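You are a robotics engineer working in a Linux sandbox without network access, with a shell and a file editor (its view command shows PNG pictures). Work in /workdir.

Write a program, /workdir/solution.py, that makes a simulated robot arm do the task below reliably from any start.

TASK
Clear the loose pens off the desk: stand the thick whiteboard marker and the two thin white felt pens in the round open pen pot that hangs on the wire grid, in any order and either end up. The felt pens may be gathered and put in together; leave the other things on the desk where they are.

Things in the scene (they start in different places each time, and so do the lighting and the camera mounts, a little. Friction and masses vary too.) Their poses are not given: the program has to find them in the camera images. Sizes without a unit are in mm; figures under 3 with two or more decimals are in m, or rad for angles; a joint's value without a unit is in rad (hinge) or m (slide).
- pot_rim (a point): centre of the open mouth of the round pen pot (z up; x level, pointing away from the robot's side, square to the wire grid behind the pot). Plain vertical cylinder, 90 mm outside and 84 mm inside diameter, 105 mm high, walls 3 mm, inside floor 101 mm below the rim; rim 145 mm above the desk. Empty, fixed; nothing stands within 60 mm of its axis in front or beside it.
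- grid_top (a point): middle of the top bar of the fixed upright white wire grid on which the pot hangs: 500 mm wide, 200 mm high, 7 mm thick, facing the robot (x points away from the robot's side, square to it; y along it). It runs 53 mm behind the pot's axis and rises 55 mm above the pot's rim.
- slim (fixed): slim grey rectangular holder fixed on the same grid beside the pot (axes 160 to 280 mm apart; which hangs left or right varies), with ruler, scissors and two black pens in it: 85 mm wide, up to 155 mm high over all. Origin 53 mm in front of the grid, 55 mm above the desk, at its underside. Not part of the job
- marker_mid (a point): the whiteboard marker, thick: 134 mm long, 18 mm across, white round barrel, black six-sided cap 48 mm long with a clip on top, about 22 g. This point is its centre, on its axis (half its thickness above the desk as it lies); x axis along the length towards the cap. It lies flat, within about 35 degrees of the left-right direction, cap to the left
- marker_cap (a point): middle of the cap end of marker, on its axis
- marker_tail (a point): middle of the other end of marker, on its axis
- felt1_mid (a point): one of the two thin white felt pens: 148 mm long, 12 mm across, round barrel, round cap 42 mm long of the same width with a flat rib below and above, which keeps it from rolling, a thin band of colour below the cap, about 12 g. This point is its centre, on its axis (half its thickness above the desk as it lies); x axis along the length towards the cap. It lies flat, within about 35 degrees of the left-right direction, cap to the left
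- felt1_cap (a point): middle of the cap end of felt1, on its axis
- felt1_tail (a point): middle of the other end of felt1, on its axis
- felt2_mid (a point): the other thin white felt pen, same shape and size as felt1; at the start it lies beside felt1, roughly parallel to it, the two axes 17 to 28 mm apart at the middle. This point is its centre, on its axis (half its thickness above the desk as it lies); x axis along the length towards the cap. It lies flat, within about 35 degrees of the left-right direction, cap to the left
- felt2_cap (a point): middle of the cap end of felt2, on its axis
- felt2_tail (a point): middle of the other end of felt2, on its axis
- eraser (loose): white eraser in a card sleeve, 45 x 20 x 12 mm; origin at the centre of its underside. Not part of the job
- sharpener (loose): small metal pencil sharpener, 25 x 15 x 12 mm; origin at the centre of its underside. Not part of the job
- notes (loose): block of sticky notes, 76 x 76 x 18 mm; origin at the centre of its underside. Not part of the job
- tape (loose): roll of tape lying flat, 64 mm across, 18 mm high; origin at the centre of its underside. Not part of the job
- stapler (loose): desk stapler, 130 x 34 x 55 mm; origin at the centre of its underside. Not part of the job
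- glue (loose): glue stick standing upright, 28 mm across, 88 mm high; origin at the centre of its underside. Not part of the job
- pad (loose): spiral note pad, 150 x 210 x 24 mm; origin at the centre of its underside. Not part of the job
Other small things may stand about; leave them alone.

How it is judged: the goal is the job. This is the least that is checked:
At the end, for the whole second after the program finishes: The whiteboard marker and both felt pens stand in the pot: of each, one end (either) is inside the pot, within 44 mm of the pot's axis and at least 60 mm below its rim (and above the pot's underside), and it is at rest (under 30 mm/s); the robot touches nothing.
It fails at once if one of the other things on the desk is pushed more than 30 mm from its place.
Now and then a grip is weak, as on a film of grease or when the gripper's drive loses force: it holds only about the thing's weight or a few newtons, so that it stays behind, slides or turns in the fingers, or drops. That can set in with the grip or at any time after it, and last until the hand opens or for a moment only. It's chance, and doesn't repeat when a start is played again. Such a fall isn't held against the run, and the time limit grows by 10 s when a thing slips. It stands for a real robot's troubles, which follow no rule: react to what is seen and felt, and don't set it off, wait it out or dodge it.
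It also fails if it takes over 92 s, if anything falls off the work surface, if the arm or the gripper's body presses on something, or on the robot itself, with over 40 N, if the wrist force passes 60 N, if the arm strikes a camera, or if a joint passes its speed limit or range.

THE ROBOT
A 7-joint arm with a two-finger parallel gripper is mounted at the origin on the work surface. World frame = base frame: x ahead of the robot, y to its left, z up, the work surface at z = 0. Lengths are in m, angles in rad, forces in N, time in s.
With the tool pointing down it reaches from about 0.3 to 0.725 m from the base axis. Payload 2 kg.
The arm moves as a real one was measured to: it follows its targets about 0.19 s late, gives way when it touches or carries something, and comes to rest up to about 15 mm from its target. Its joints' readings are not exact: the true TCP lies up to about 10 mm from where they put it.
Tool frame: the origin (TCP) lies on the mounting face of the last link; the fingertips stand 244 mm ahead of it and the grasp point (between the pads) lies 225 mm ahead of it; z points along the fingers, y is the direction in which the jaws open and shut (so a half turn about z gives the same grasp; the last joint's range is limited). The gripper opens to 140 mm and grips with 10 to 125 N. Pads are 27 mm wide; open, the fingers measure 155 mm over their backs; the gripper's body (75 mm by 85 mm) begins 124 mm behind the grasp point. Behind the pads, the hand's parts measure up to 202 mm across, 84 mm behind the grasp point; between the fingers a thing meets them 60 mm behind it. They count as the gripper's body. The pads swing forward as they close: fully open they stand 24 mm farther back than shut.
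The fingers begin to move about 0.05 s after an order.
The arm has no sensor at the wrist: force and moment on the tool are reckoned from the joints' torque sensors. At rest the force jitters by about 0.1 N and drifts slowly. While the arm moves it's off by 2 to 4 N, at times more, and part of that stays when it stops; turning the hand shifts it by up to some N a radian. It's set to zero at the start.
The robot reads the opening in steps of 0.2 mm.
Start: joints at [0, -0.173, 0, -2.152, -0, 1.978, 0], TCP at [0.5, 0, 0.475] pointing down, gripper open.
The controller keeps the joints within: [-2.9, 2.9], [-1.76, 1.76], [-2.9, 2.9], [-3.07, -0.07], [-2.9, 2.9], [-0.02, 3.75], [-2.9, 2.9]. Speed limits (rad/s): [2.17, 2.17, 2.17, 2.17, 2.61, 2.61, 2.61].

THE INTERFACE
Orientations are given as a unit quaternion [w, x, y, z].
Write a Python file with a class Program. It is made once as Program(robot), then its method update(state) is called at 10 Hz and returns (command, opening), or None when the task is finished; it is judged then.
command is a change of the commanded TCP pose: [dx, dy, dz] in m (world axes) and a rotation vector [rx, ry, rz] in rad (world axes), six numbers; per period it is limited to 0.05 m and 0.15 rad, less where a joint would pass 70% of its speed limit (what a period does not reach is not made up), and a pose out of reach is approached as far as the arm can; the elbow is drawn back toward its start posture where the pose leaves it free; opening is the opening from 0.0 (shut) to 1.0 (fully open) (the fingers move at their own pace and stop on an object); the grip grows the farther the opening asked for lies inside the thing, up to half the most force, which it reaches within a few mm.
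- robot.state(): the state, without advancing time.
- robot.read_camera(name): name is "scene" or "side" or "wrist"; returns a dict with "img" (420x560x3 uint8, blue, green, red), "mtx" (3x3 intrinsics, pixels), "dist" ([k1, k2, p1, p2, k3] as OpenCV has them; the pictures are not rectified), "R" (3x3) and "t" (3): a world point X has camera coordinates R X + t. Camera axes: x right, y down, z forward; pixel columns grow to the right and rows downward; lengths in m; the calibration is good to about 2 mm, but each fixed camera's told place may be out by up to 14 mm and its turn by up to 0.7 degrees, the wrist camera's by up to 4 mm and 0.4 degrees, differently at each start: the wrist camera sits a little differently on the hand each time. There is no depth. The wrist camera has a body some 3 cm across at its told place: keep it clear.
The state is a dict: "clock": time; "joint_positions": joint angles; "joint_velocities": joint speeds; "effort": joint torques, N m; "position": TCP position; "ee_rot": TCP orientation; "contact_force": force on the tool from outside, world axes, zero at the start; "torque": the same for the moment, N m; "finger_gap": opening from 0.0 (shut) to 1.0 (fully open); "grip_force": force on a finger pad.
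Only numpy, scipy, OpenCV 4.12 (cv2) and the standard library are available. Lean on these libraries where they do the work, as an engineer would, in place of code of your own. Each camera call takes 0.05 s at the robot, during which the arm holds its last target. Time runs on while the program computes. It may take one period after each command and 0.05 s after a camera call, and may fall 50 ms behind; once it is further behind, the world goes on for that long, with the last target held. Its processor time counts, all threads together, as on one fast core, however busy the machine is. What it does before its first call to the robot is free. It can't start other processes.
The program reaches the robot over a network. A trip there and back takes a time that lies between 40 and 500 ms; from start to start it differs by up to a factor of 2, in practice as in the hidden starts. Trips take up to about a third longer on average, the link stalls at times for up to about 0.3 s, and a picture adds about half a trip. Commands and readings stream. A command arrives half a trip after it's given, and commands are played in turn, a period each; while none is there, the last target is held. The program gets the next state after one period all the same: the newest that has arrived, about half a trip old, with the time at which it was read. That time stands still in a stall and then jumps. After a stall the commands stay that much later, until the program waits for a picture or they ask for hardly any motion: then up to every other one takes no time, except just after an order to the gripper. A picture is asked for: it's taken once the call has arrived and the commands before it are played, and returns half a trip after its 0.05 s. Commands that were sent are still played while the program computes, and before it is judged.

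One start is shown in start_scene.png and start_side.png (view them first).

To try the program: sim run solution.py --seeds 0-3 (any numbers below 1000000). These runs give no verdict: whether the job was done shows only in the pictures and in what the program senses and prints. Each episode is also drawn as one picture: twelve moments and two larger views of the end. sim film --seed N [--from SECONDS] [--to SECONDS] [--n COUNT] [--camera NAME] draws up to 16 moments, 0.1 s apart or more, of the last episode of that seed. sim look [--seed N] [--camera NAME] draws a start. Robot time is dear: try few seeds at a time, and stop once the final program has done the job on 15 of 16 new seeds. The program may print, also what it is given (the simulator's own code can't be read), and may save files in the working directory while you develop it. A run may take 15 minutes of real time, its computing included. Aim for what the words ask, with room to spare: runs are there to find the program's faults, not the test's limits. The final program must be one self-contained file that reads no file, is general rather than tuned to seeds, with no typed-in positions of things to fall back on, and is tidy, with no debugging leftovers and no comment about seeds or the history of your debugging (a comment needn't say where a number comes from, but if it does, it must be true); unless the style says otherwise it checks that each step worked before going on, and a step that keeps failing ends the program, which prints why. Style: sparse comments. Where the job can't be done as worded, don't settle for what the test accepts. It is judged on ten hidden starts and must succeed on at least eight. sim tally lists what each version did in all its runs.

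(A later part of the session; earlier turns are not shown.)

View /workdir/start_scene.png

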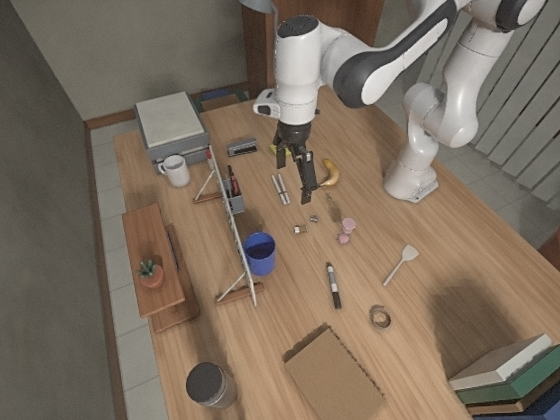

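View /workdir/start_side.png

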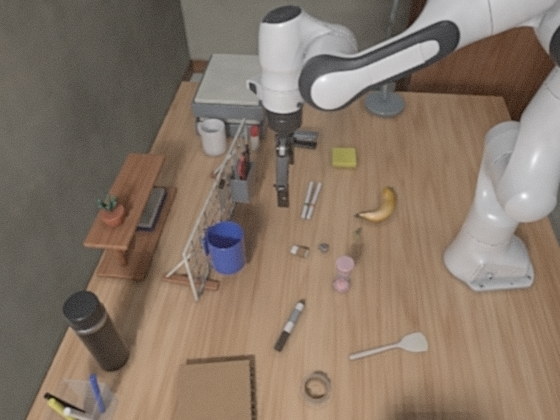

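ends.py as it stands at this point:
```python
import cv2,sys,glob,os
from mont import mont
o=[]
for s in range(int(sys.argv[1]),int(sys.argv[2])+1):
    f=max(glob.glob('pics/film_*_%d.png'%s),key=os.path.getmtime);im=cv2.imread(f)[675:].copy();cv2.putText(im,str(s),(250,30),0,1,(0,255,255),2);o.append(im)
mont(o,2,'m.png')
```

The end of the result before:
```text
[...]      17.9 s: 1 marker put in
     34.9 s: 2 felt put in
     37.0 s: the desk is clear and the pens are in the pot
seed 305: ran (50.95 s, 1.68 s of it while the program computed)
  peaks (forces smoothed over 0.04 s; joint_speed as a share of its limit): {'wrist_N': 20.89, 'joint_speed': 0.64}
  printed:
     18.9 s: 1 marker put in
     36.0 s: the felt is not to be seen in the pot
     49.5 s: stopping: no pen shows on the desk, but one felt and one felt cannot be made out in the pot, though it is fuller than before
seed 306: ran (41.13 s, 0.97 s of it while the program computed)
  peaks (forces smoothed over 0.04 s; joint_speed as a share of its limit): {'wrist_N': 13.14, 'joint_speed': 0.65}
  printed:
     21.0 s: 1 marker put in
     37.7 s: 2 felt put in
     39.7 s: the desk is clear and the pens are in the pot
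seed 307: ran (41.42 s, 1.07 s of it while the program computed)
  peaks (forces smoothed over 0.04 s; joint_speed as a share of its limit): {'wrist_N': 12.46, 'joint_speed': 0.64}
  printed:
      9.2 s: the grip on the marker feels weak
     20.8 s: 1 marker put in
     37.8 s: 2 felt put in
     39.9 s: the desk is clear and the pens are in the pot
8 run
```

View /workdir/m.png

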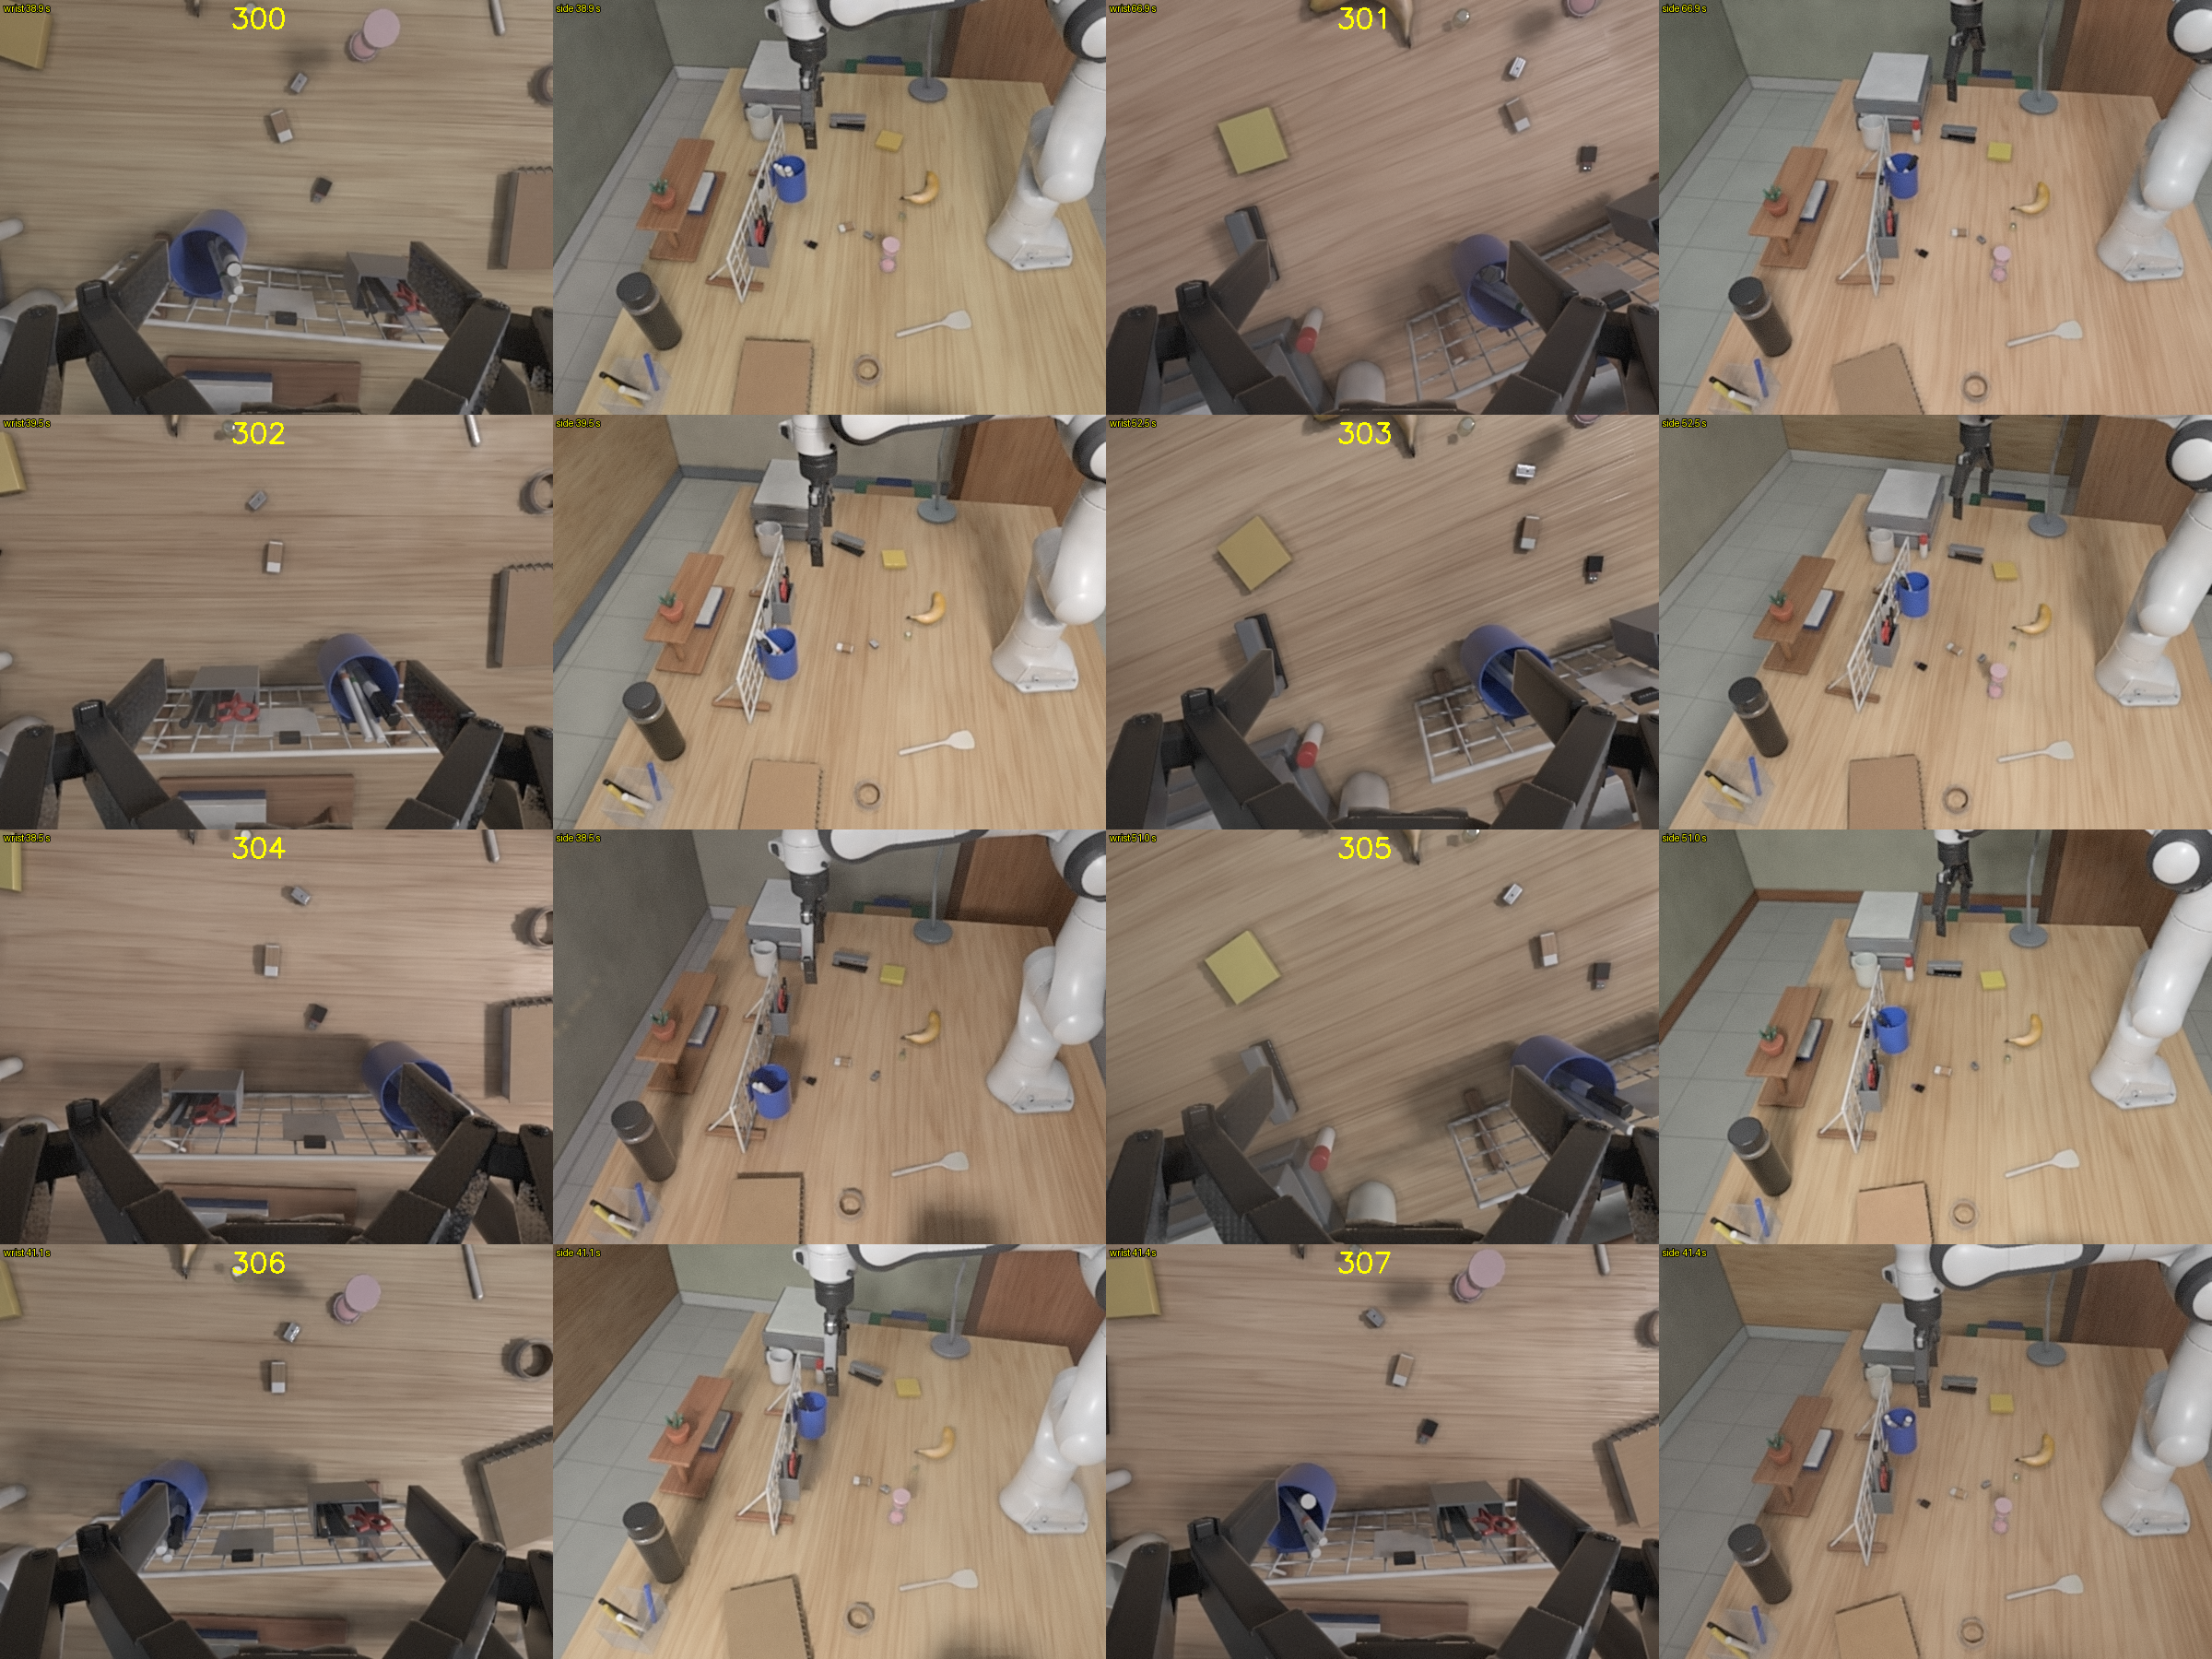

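```bash
cd /workdir && sim film --seed 301 --from 17 --to 25 --n 8 --camera wrist; sim film --seed 301 --from 48.5 --to 56 --n 8 --camera wrist;  sim film --seed 303 --from 34.5 --to 42 --n 8 --camera wrist; sim film --seed 305 --from 32.5 --to 40 --n 8 --camera wrist; python3 - <<'E'
import cv2,glob,os,numpy as np
f=sorted(glob.glob('pics/part_*'),key=os.path.getmtime)[-4:];print(f)
im=np.vstack([cv2.imread(x) for x in f]);cv2.imwrite('m.png',cv2.resize(im,None,fx=1.3,fy=1.3,interpolation=cv2.INTER_CUBIC))
E
```

View /workdir/m.png

```text
picture: /workdir/pics/part_5_301.png
picture: /workdir/pics/part_6_301.png
picture: /workdir/pics/part_7_303.png
picture: /workdir/pics/part_8_305.png
['pics/part_5_301.png', 'pics/part_6_301.png', 'pics/part_7_303.png', 'pics/part_8_305.png']
```

```text
read_image /workdir/m.png failed: ret.returncode=1, ret.stderr=b'convert: the picture is 1560x4680 pixels; each side may be at most 4096\n'
```

```bash
cd /workdir && python3 - <<'E'
import cv2,glob,os,numpy as np
I=[cv2.imread('pics/'+x) for x in ['part_5_301.png','part_6_301.png','part_7_303.png','part_8_305.png']];print(I[0].shape)
cv2.imwrite('m.png',np.vstack([np.hstack(I[:2]),np.hstack(I[2:])]))
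E
```

View /workdir/m.png

```text
(900, 1200, 3)
```

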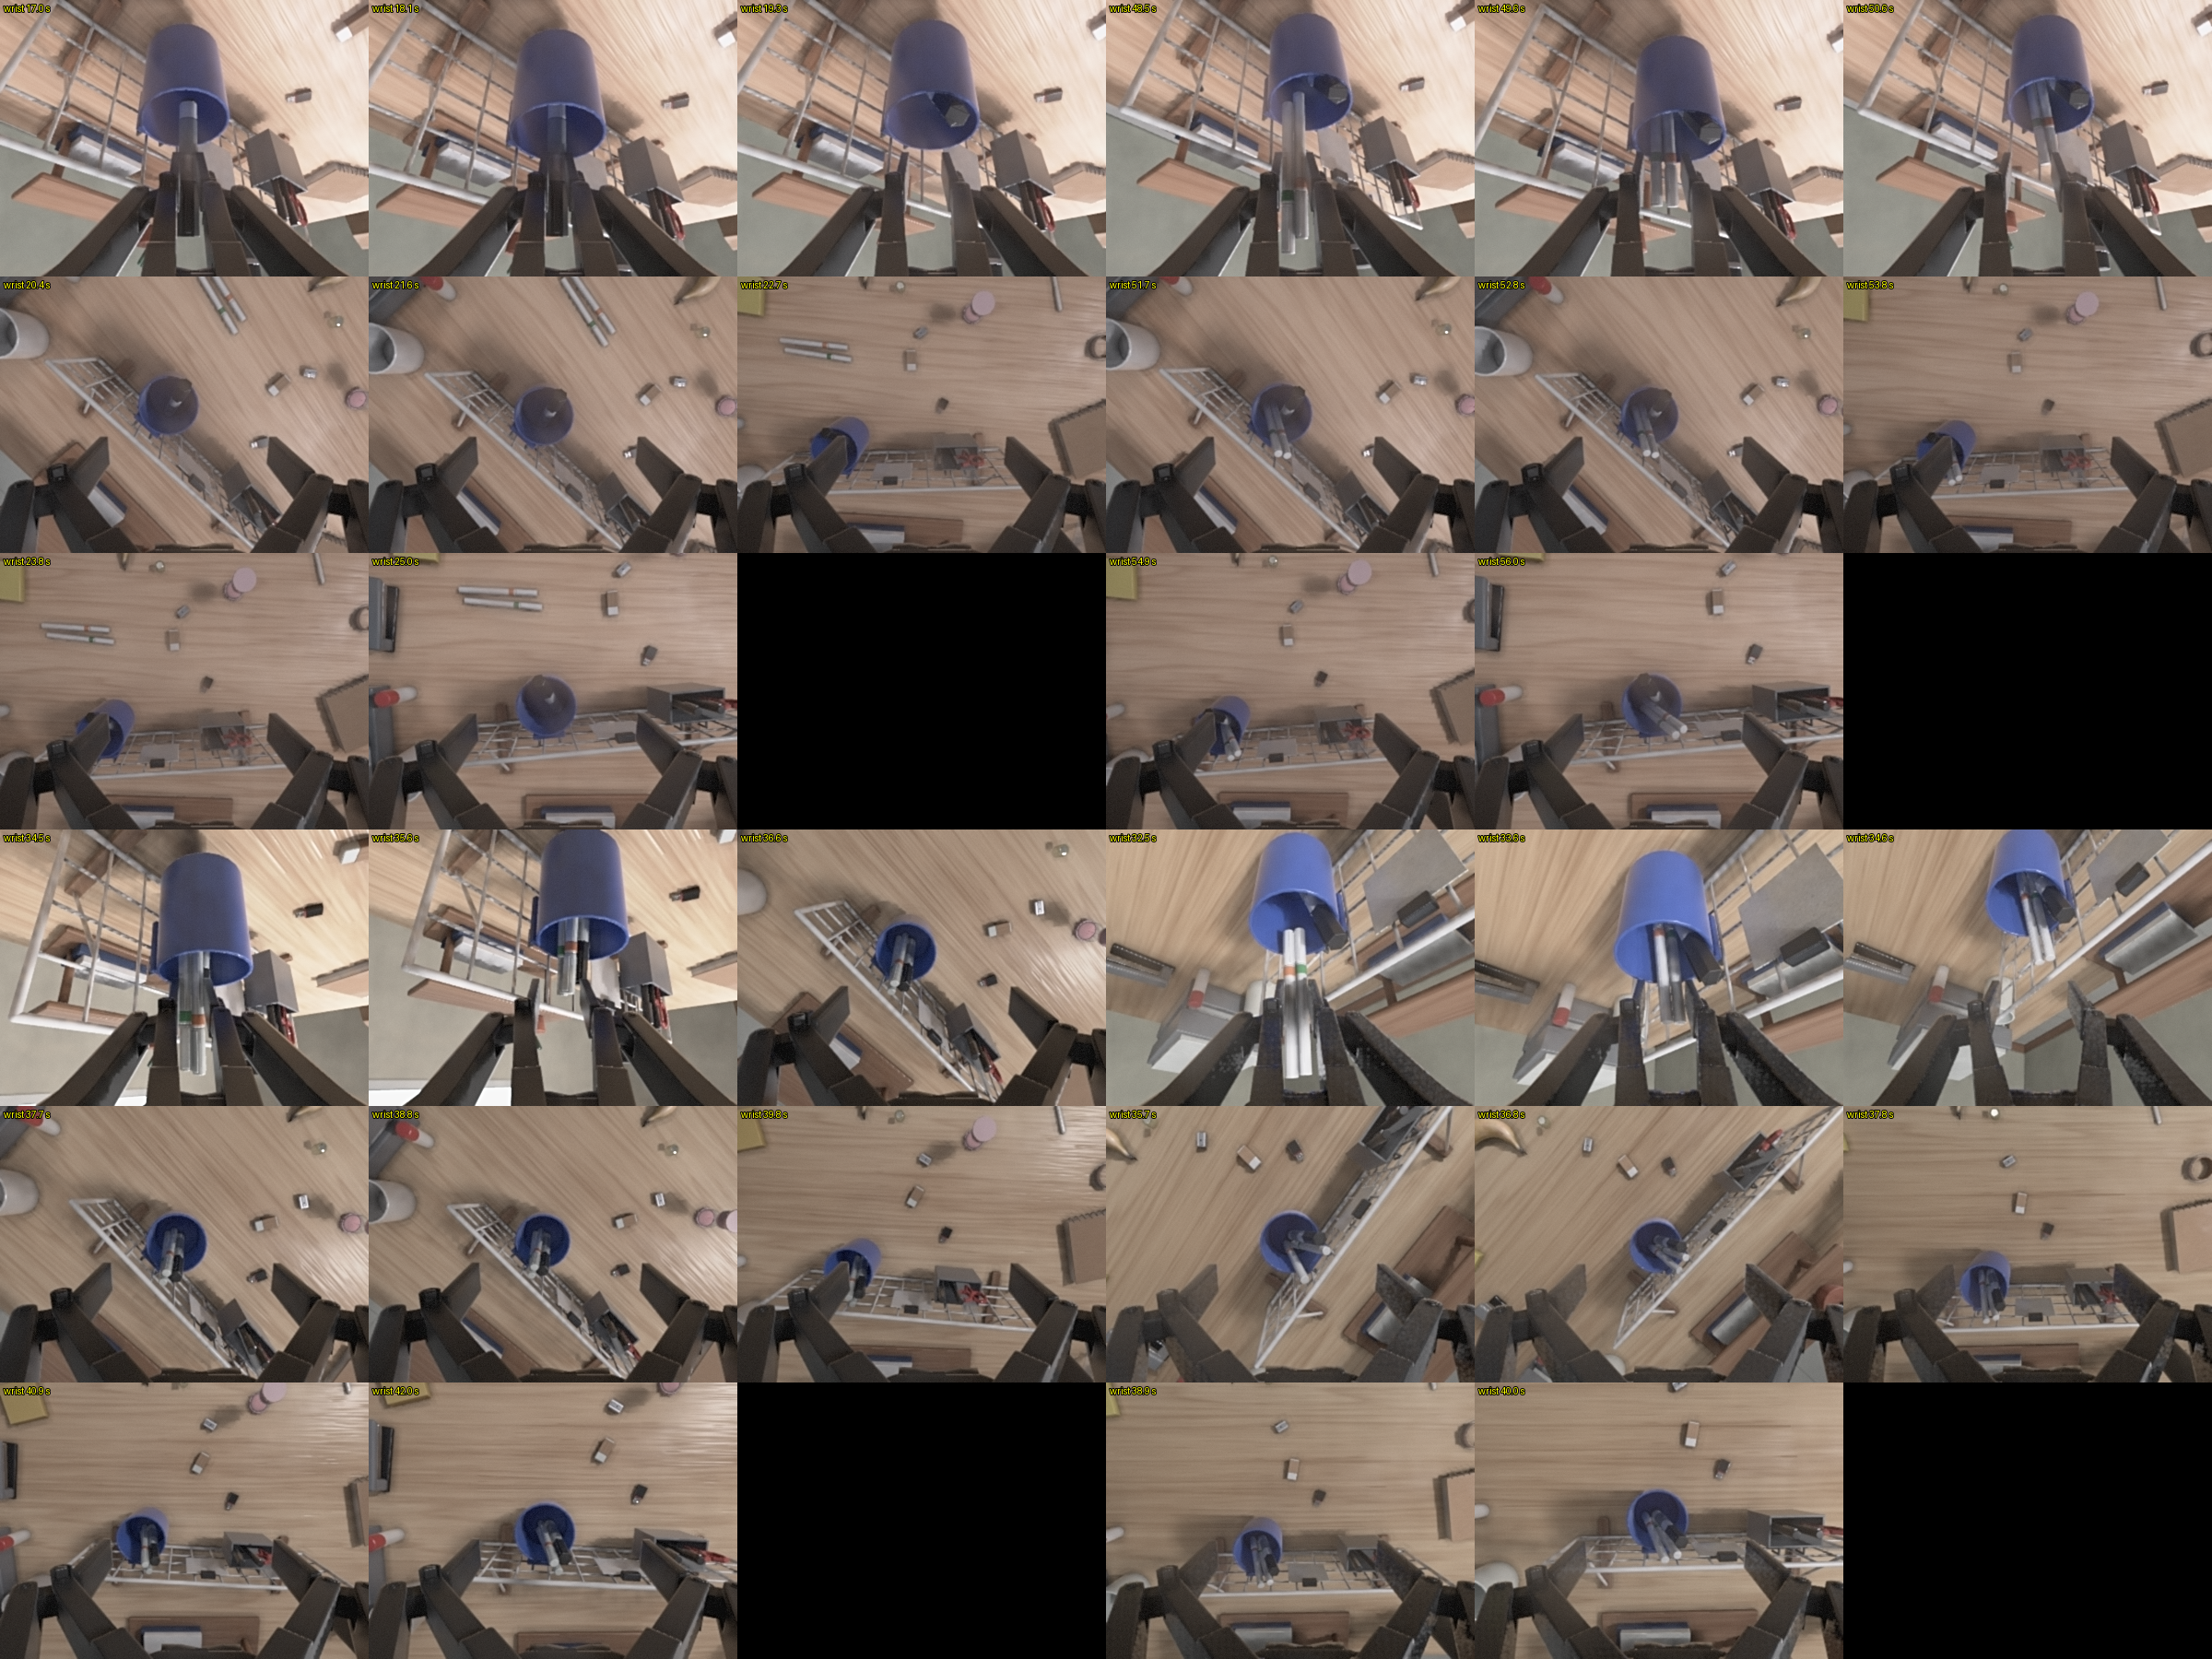

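```bash
cd /workdir && sim run solution.py --seeds 308-315 2>&1 | grep -v "drawn"; python3 ends.py 308 315
```

View /workdir/m.png

```text
seed 308: ran (37.47 s, 1.16 s of it while the program computed)
  peaks (forces smoothed over 0.04 s; joint_speed as a share of its limit): {'wrist_N': 10.41, 'joint_speed': 0.61}
  printed:
     19.3 s: 1 marker put in
     34.0 s: 2 felt put in
     36.0 s: the desk is clear and the pens are in the pot
seed 309: ran (40.25 s, 1.2 s of it while the program computed)
  peaks (forces smoothed over 0.04 s; joint_speed as a share of its limit): {'wrist_N': 11.86, 'joint_speed': 0.61}
  printed:
     18.2 s: 1 marker put in
     36.5 s: 2 felt put in
     38.8 s: the desk is clear and the pens are in the pot
seed 310: ran (38.91 s, 1.23 s of it while the program computed)
  peaks (forces smoothed over 0.04 s; joint_speed as a share of its limit): {'wrist_N': 15.23, 'joint_speed': 0.62}
  printed:
     19.9 s: 1 marker put in
     35.3 s: 2 felt put in
     37.4 s: the desk is clear and the pens are in the pot
seed 311: ran (38.39 s, 1.02 s of it while the program computed)
  peaks (forces smoothed over 0.04 s; joint_speed as a share of its limit): {'wrist_N': 19.31, 'joint_speed': 0.63}
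  printed:
     18.9 s: 1 marker put in
     34.9 s: 2 felt put in
     37.0 s: the desk is clear and the pens are in the pot
seed 312: ran (49.41 s, 1.81 s of it while the program computed)
  peaks (forces smoothed over 0.04 s; joint_speed as a share of its limit): {'wrist_N': 15.13, 'joint_speed': 0.62}
  printed:
     18.5 s: 1 marker put in
     34.9 s: the felt is not to be seen in the pot
     47.9 s: stopping: no pen shows on the desk, but one felt cannot be made out in the pot, though it is fuller than before
seed 313: ran (38.99 s, 1.03 s of it while the program computed)
  peaks (forces smoothed over 0.04 s; joint_speed as a share of its limit): {'wrist_N': 17.92, 'joint_speed': 0.64}
  printed:
     18.1 s: 1 marker put in
     35.6 s: 2 felt put in
     37.6 s: the desk is clear and the pens are in the pot
seed 314: ran (37.63 s, 0.88 s of it while the program computed)
  peaks (forces smoothed over 0.04 s; joint_speed as a share of its limit): {'wrist_N': 11.13, 'joint_speed': 0.59}
  printed:
     16.4 s: 1 marker put in
     34.2 s: 2 felt put in
     36.2 s: the desk is clear and the pens are in the pot
seed 315: ran (39.68 s, 1.1 s of it while the program computed)
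  peaks (forces smoothed over 0.04 s; joint_speed as a share of its limit): {'wrist_N': 18.82, 'joint_speed': 0.62}
  printed:
     18.5 s: 1 marker put in
     36.0 s: 2 felt put in
     38.2 s: the desk is clear and the pens are in the pot
8 run
```

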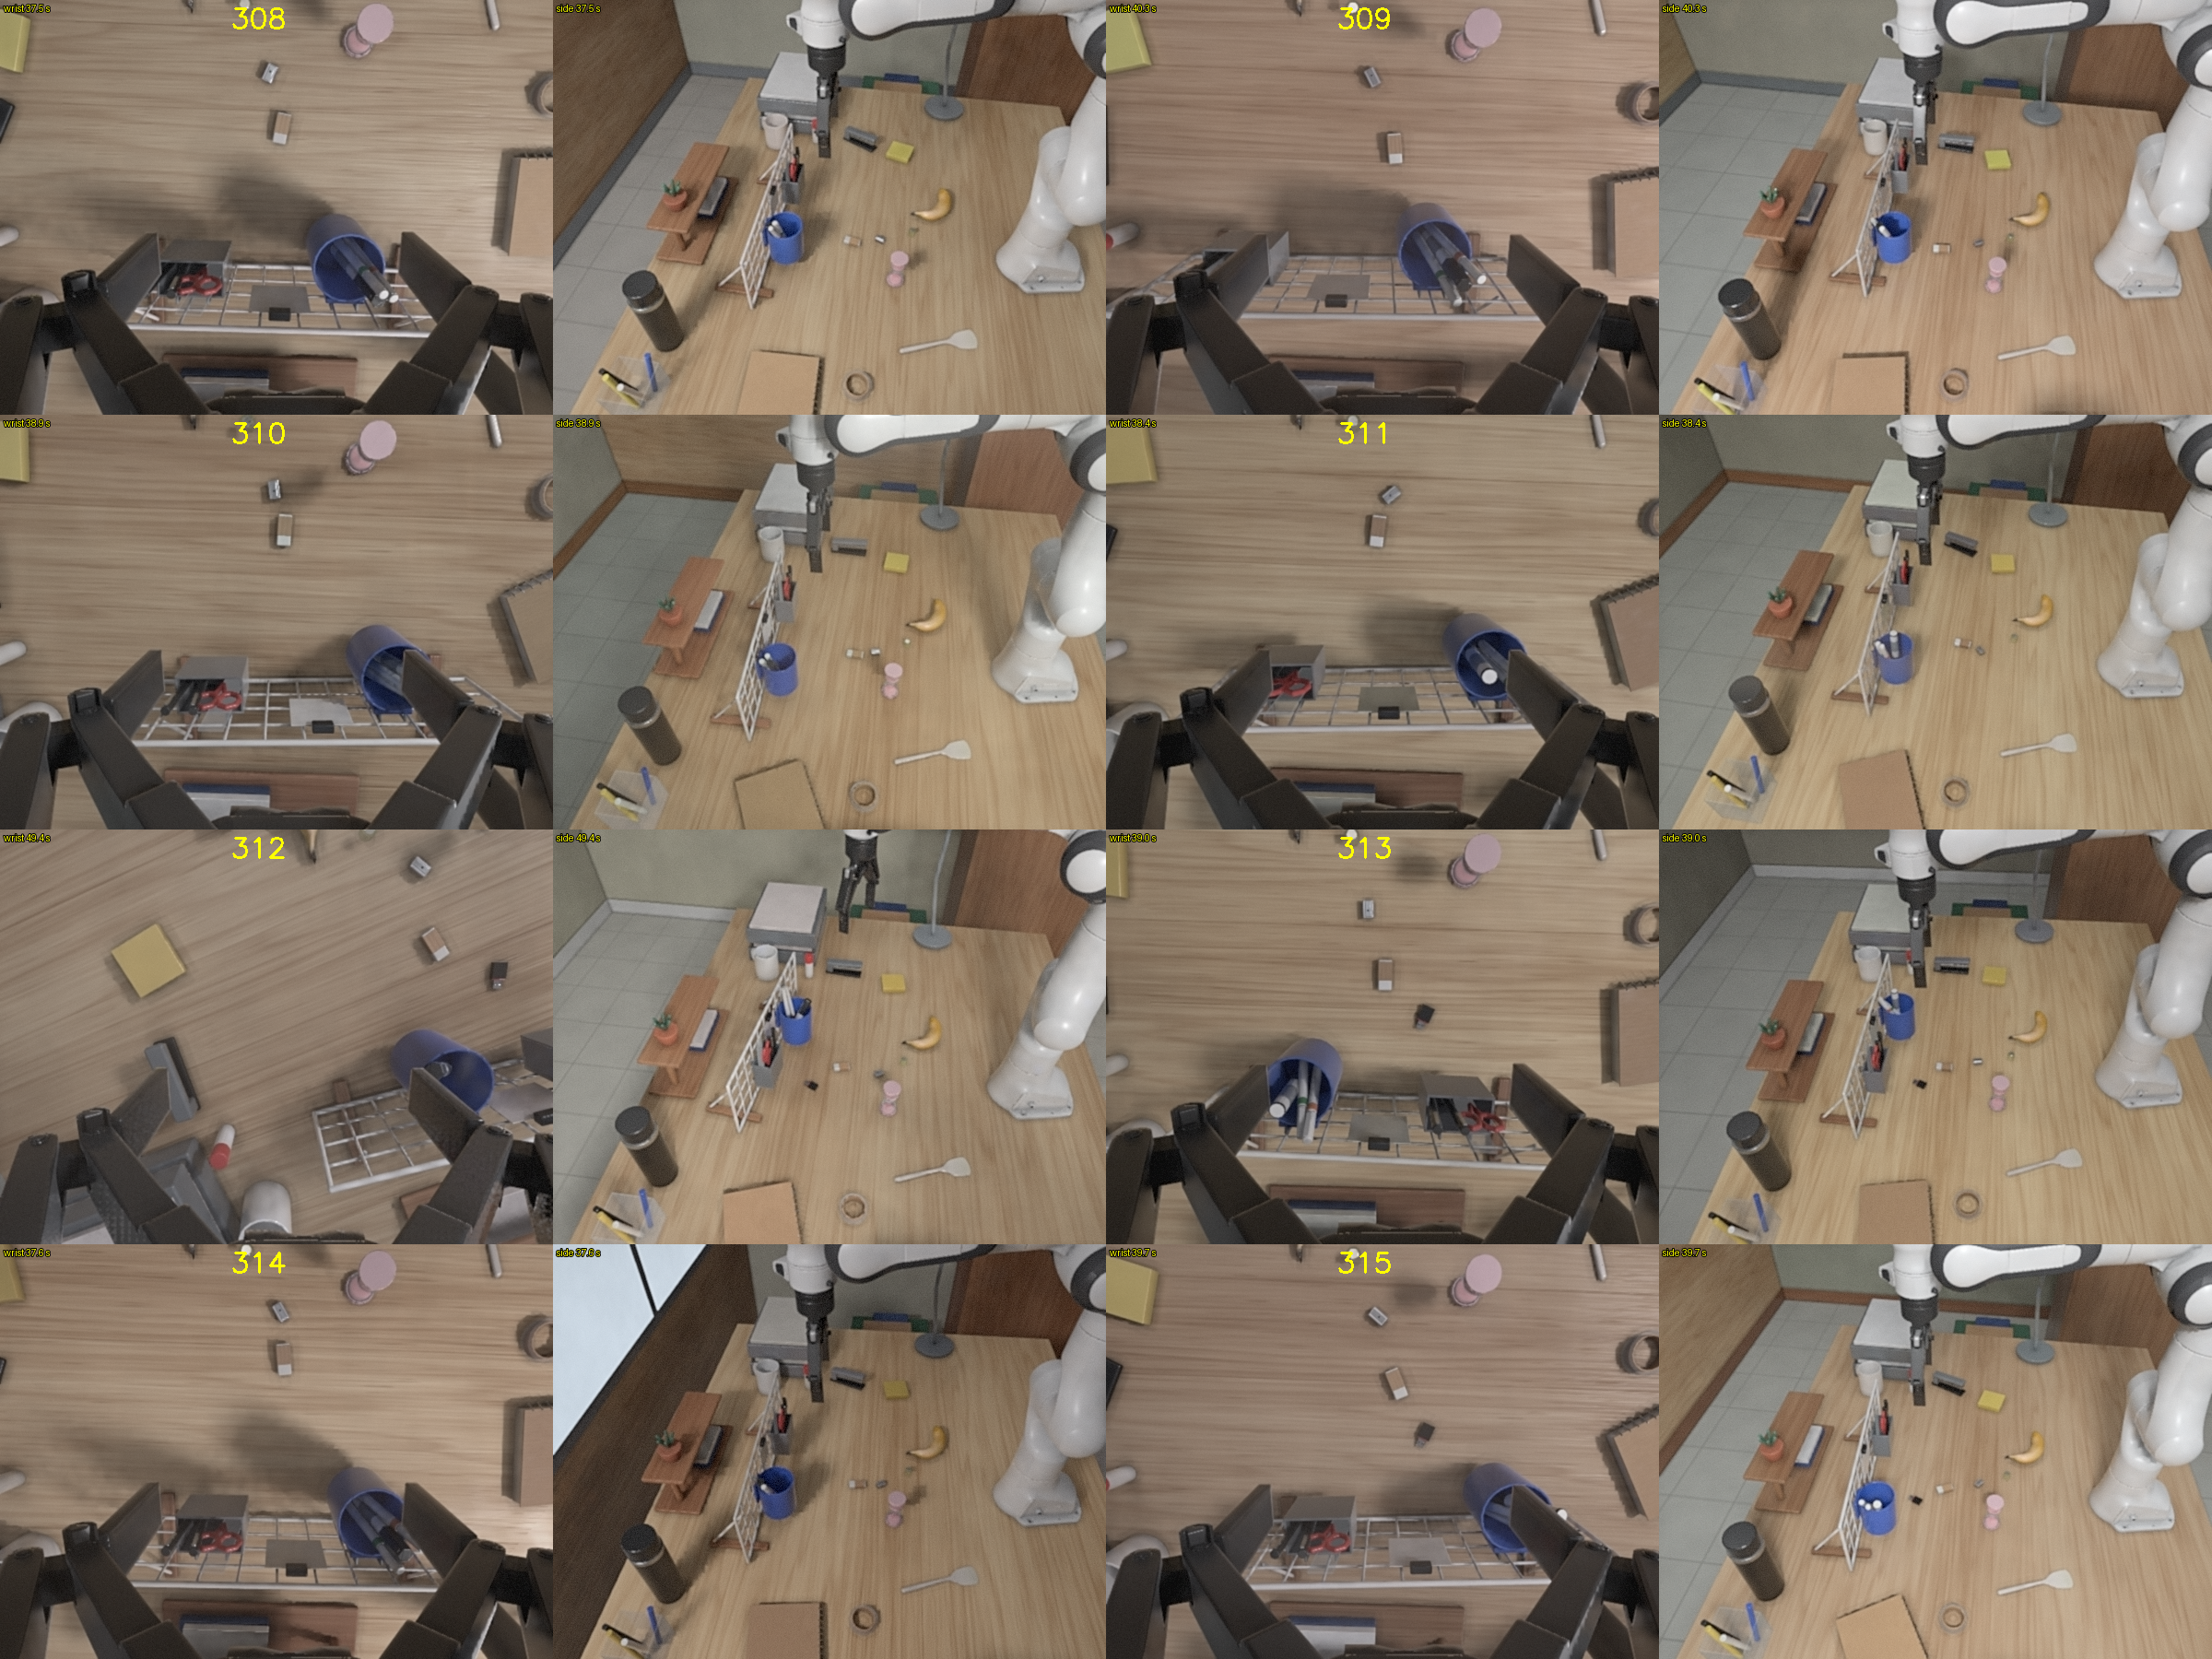

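```bash
cd /workdir && sim film --seed 312 --from 31.5 --to 39 --n 9 --camera wrist; cp $(ls -t pics/part_* | head -1) m.png; sim tally | tail -4; grep -c DBG solution.py; grep -n "#" solution.py; wc -l solution.py
```

View /workdir/m.png

```text
picture: /workdir/pics/part_9_312.png
version 13, dev.py: 3 runs, on seeds 101,103,106; peak wrist force 16 N, highest fall 40 mm
version 14, solution.py: 8 runs, on seeds 200-207; peak wrist force 21 N, highest fall 43 mm
version 15, dev.py: 1 runs, on seeds 202; peak wrist force 24 N, highest fall 34 mm
version 16, solution.py as it stands: 16 runs, on seeds 300-315; peak wrist force 22 N, highest fall 50 mm
0
27:BAND = 0.0255  # from a felt pen's middle to its colour band
34:LEAN = rad(15)  # of a pen as it is let go, so that it tends to fall against the wall
35:RELEASE = 0.016  # the fingers part this much to let go
36:SURE_FIT = 0.72  # template score of a pen that lies in the open
37:PEN_AREA = 150e-6  # this much more of the pot's mouth covered is taken for one more pen
42:         (-.0825, .384, -1), (0, 0, 1), (.088, .107, 1)]  # a, d, quarter turns
306:    if len(felts) == 1:  # the other may lie right against it
357:        if noise == 1:  # the bracket behind the pot is blue too
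447:    caps: np.ndarray  # 1 where the cap leads, else -1
519:    shift: float  # of the fingertips from the pens' middle, away from the end that will lead
520:    margin: float  # between the pens and each open finger
521:    standoff: float  # the hand comes down, and goes up, this much farther back along the pens
758:    # Looking
844:    # Picking up
921:            self.missed = aim  # if it shows in this place again, the view from above is trusted
975:    # Putting in
1071 solution.py
```

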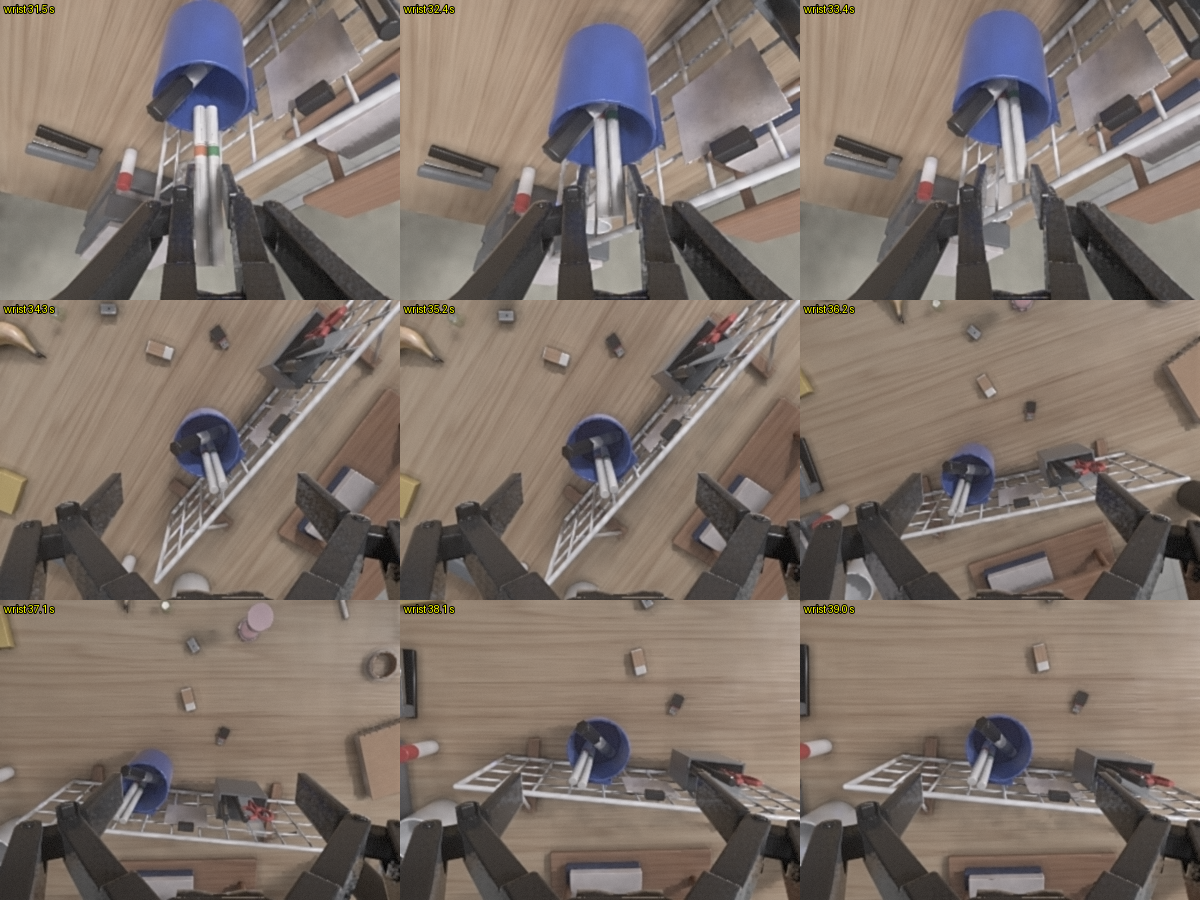

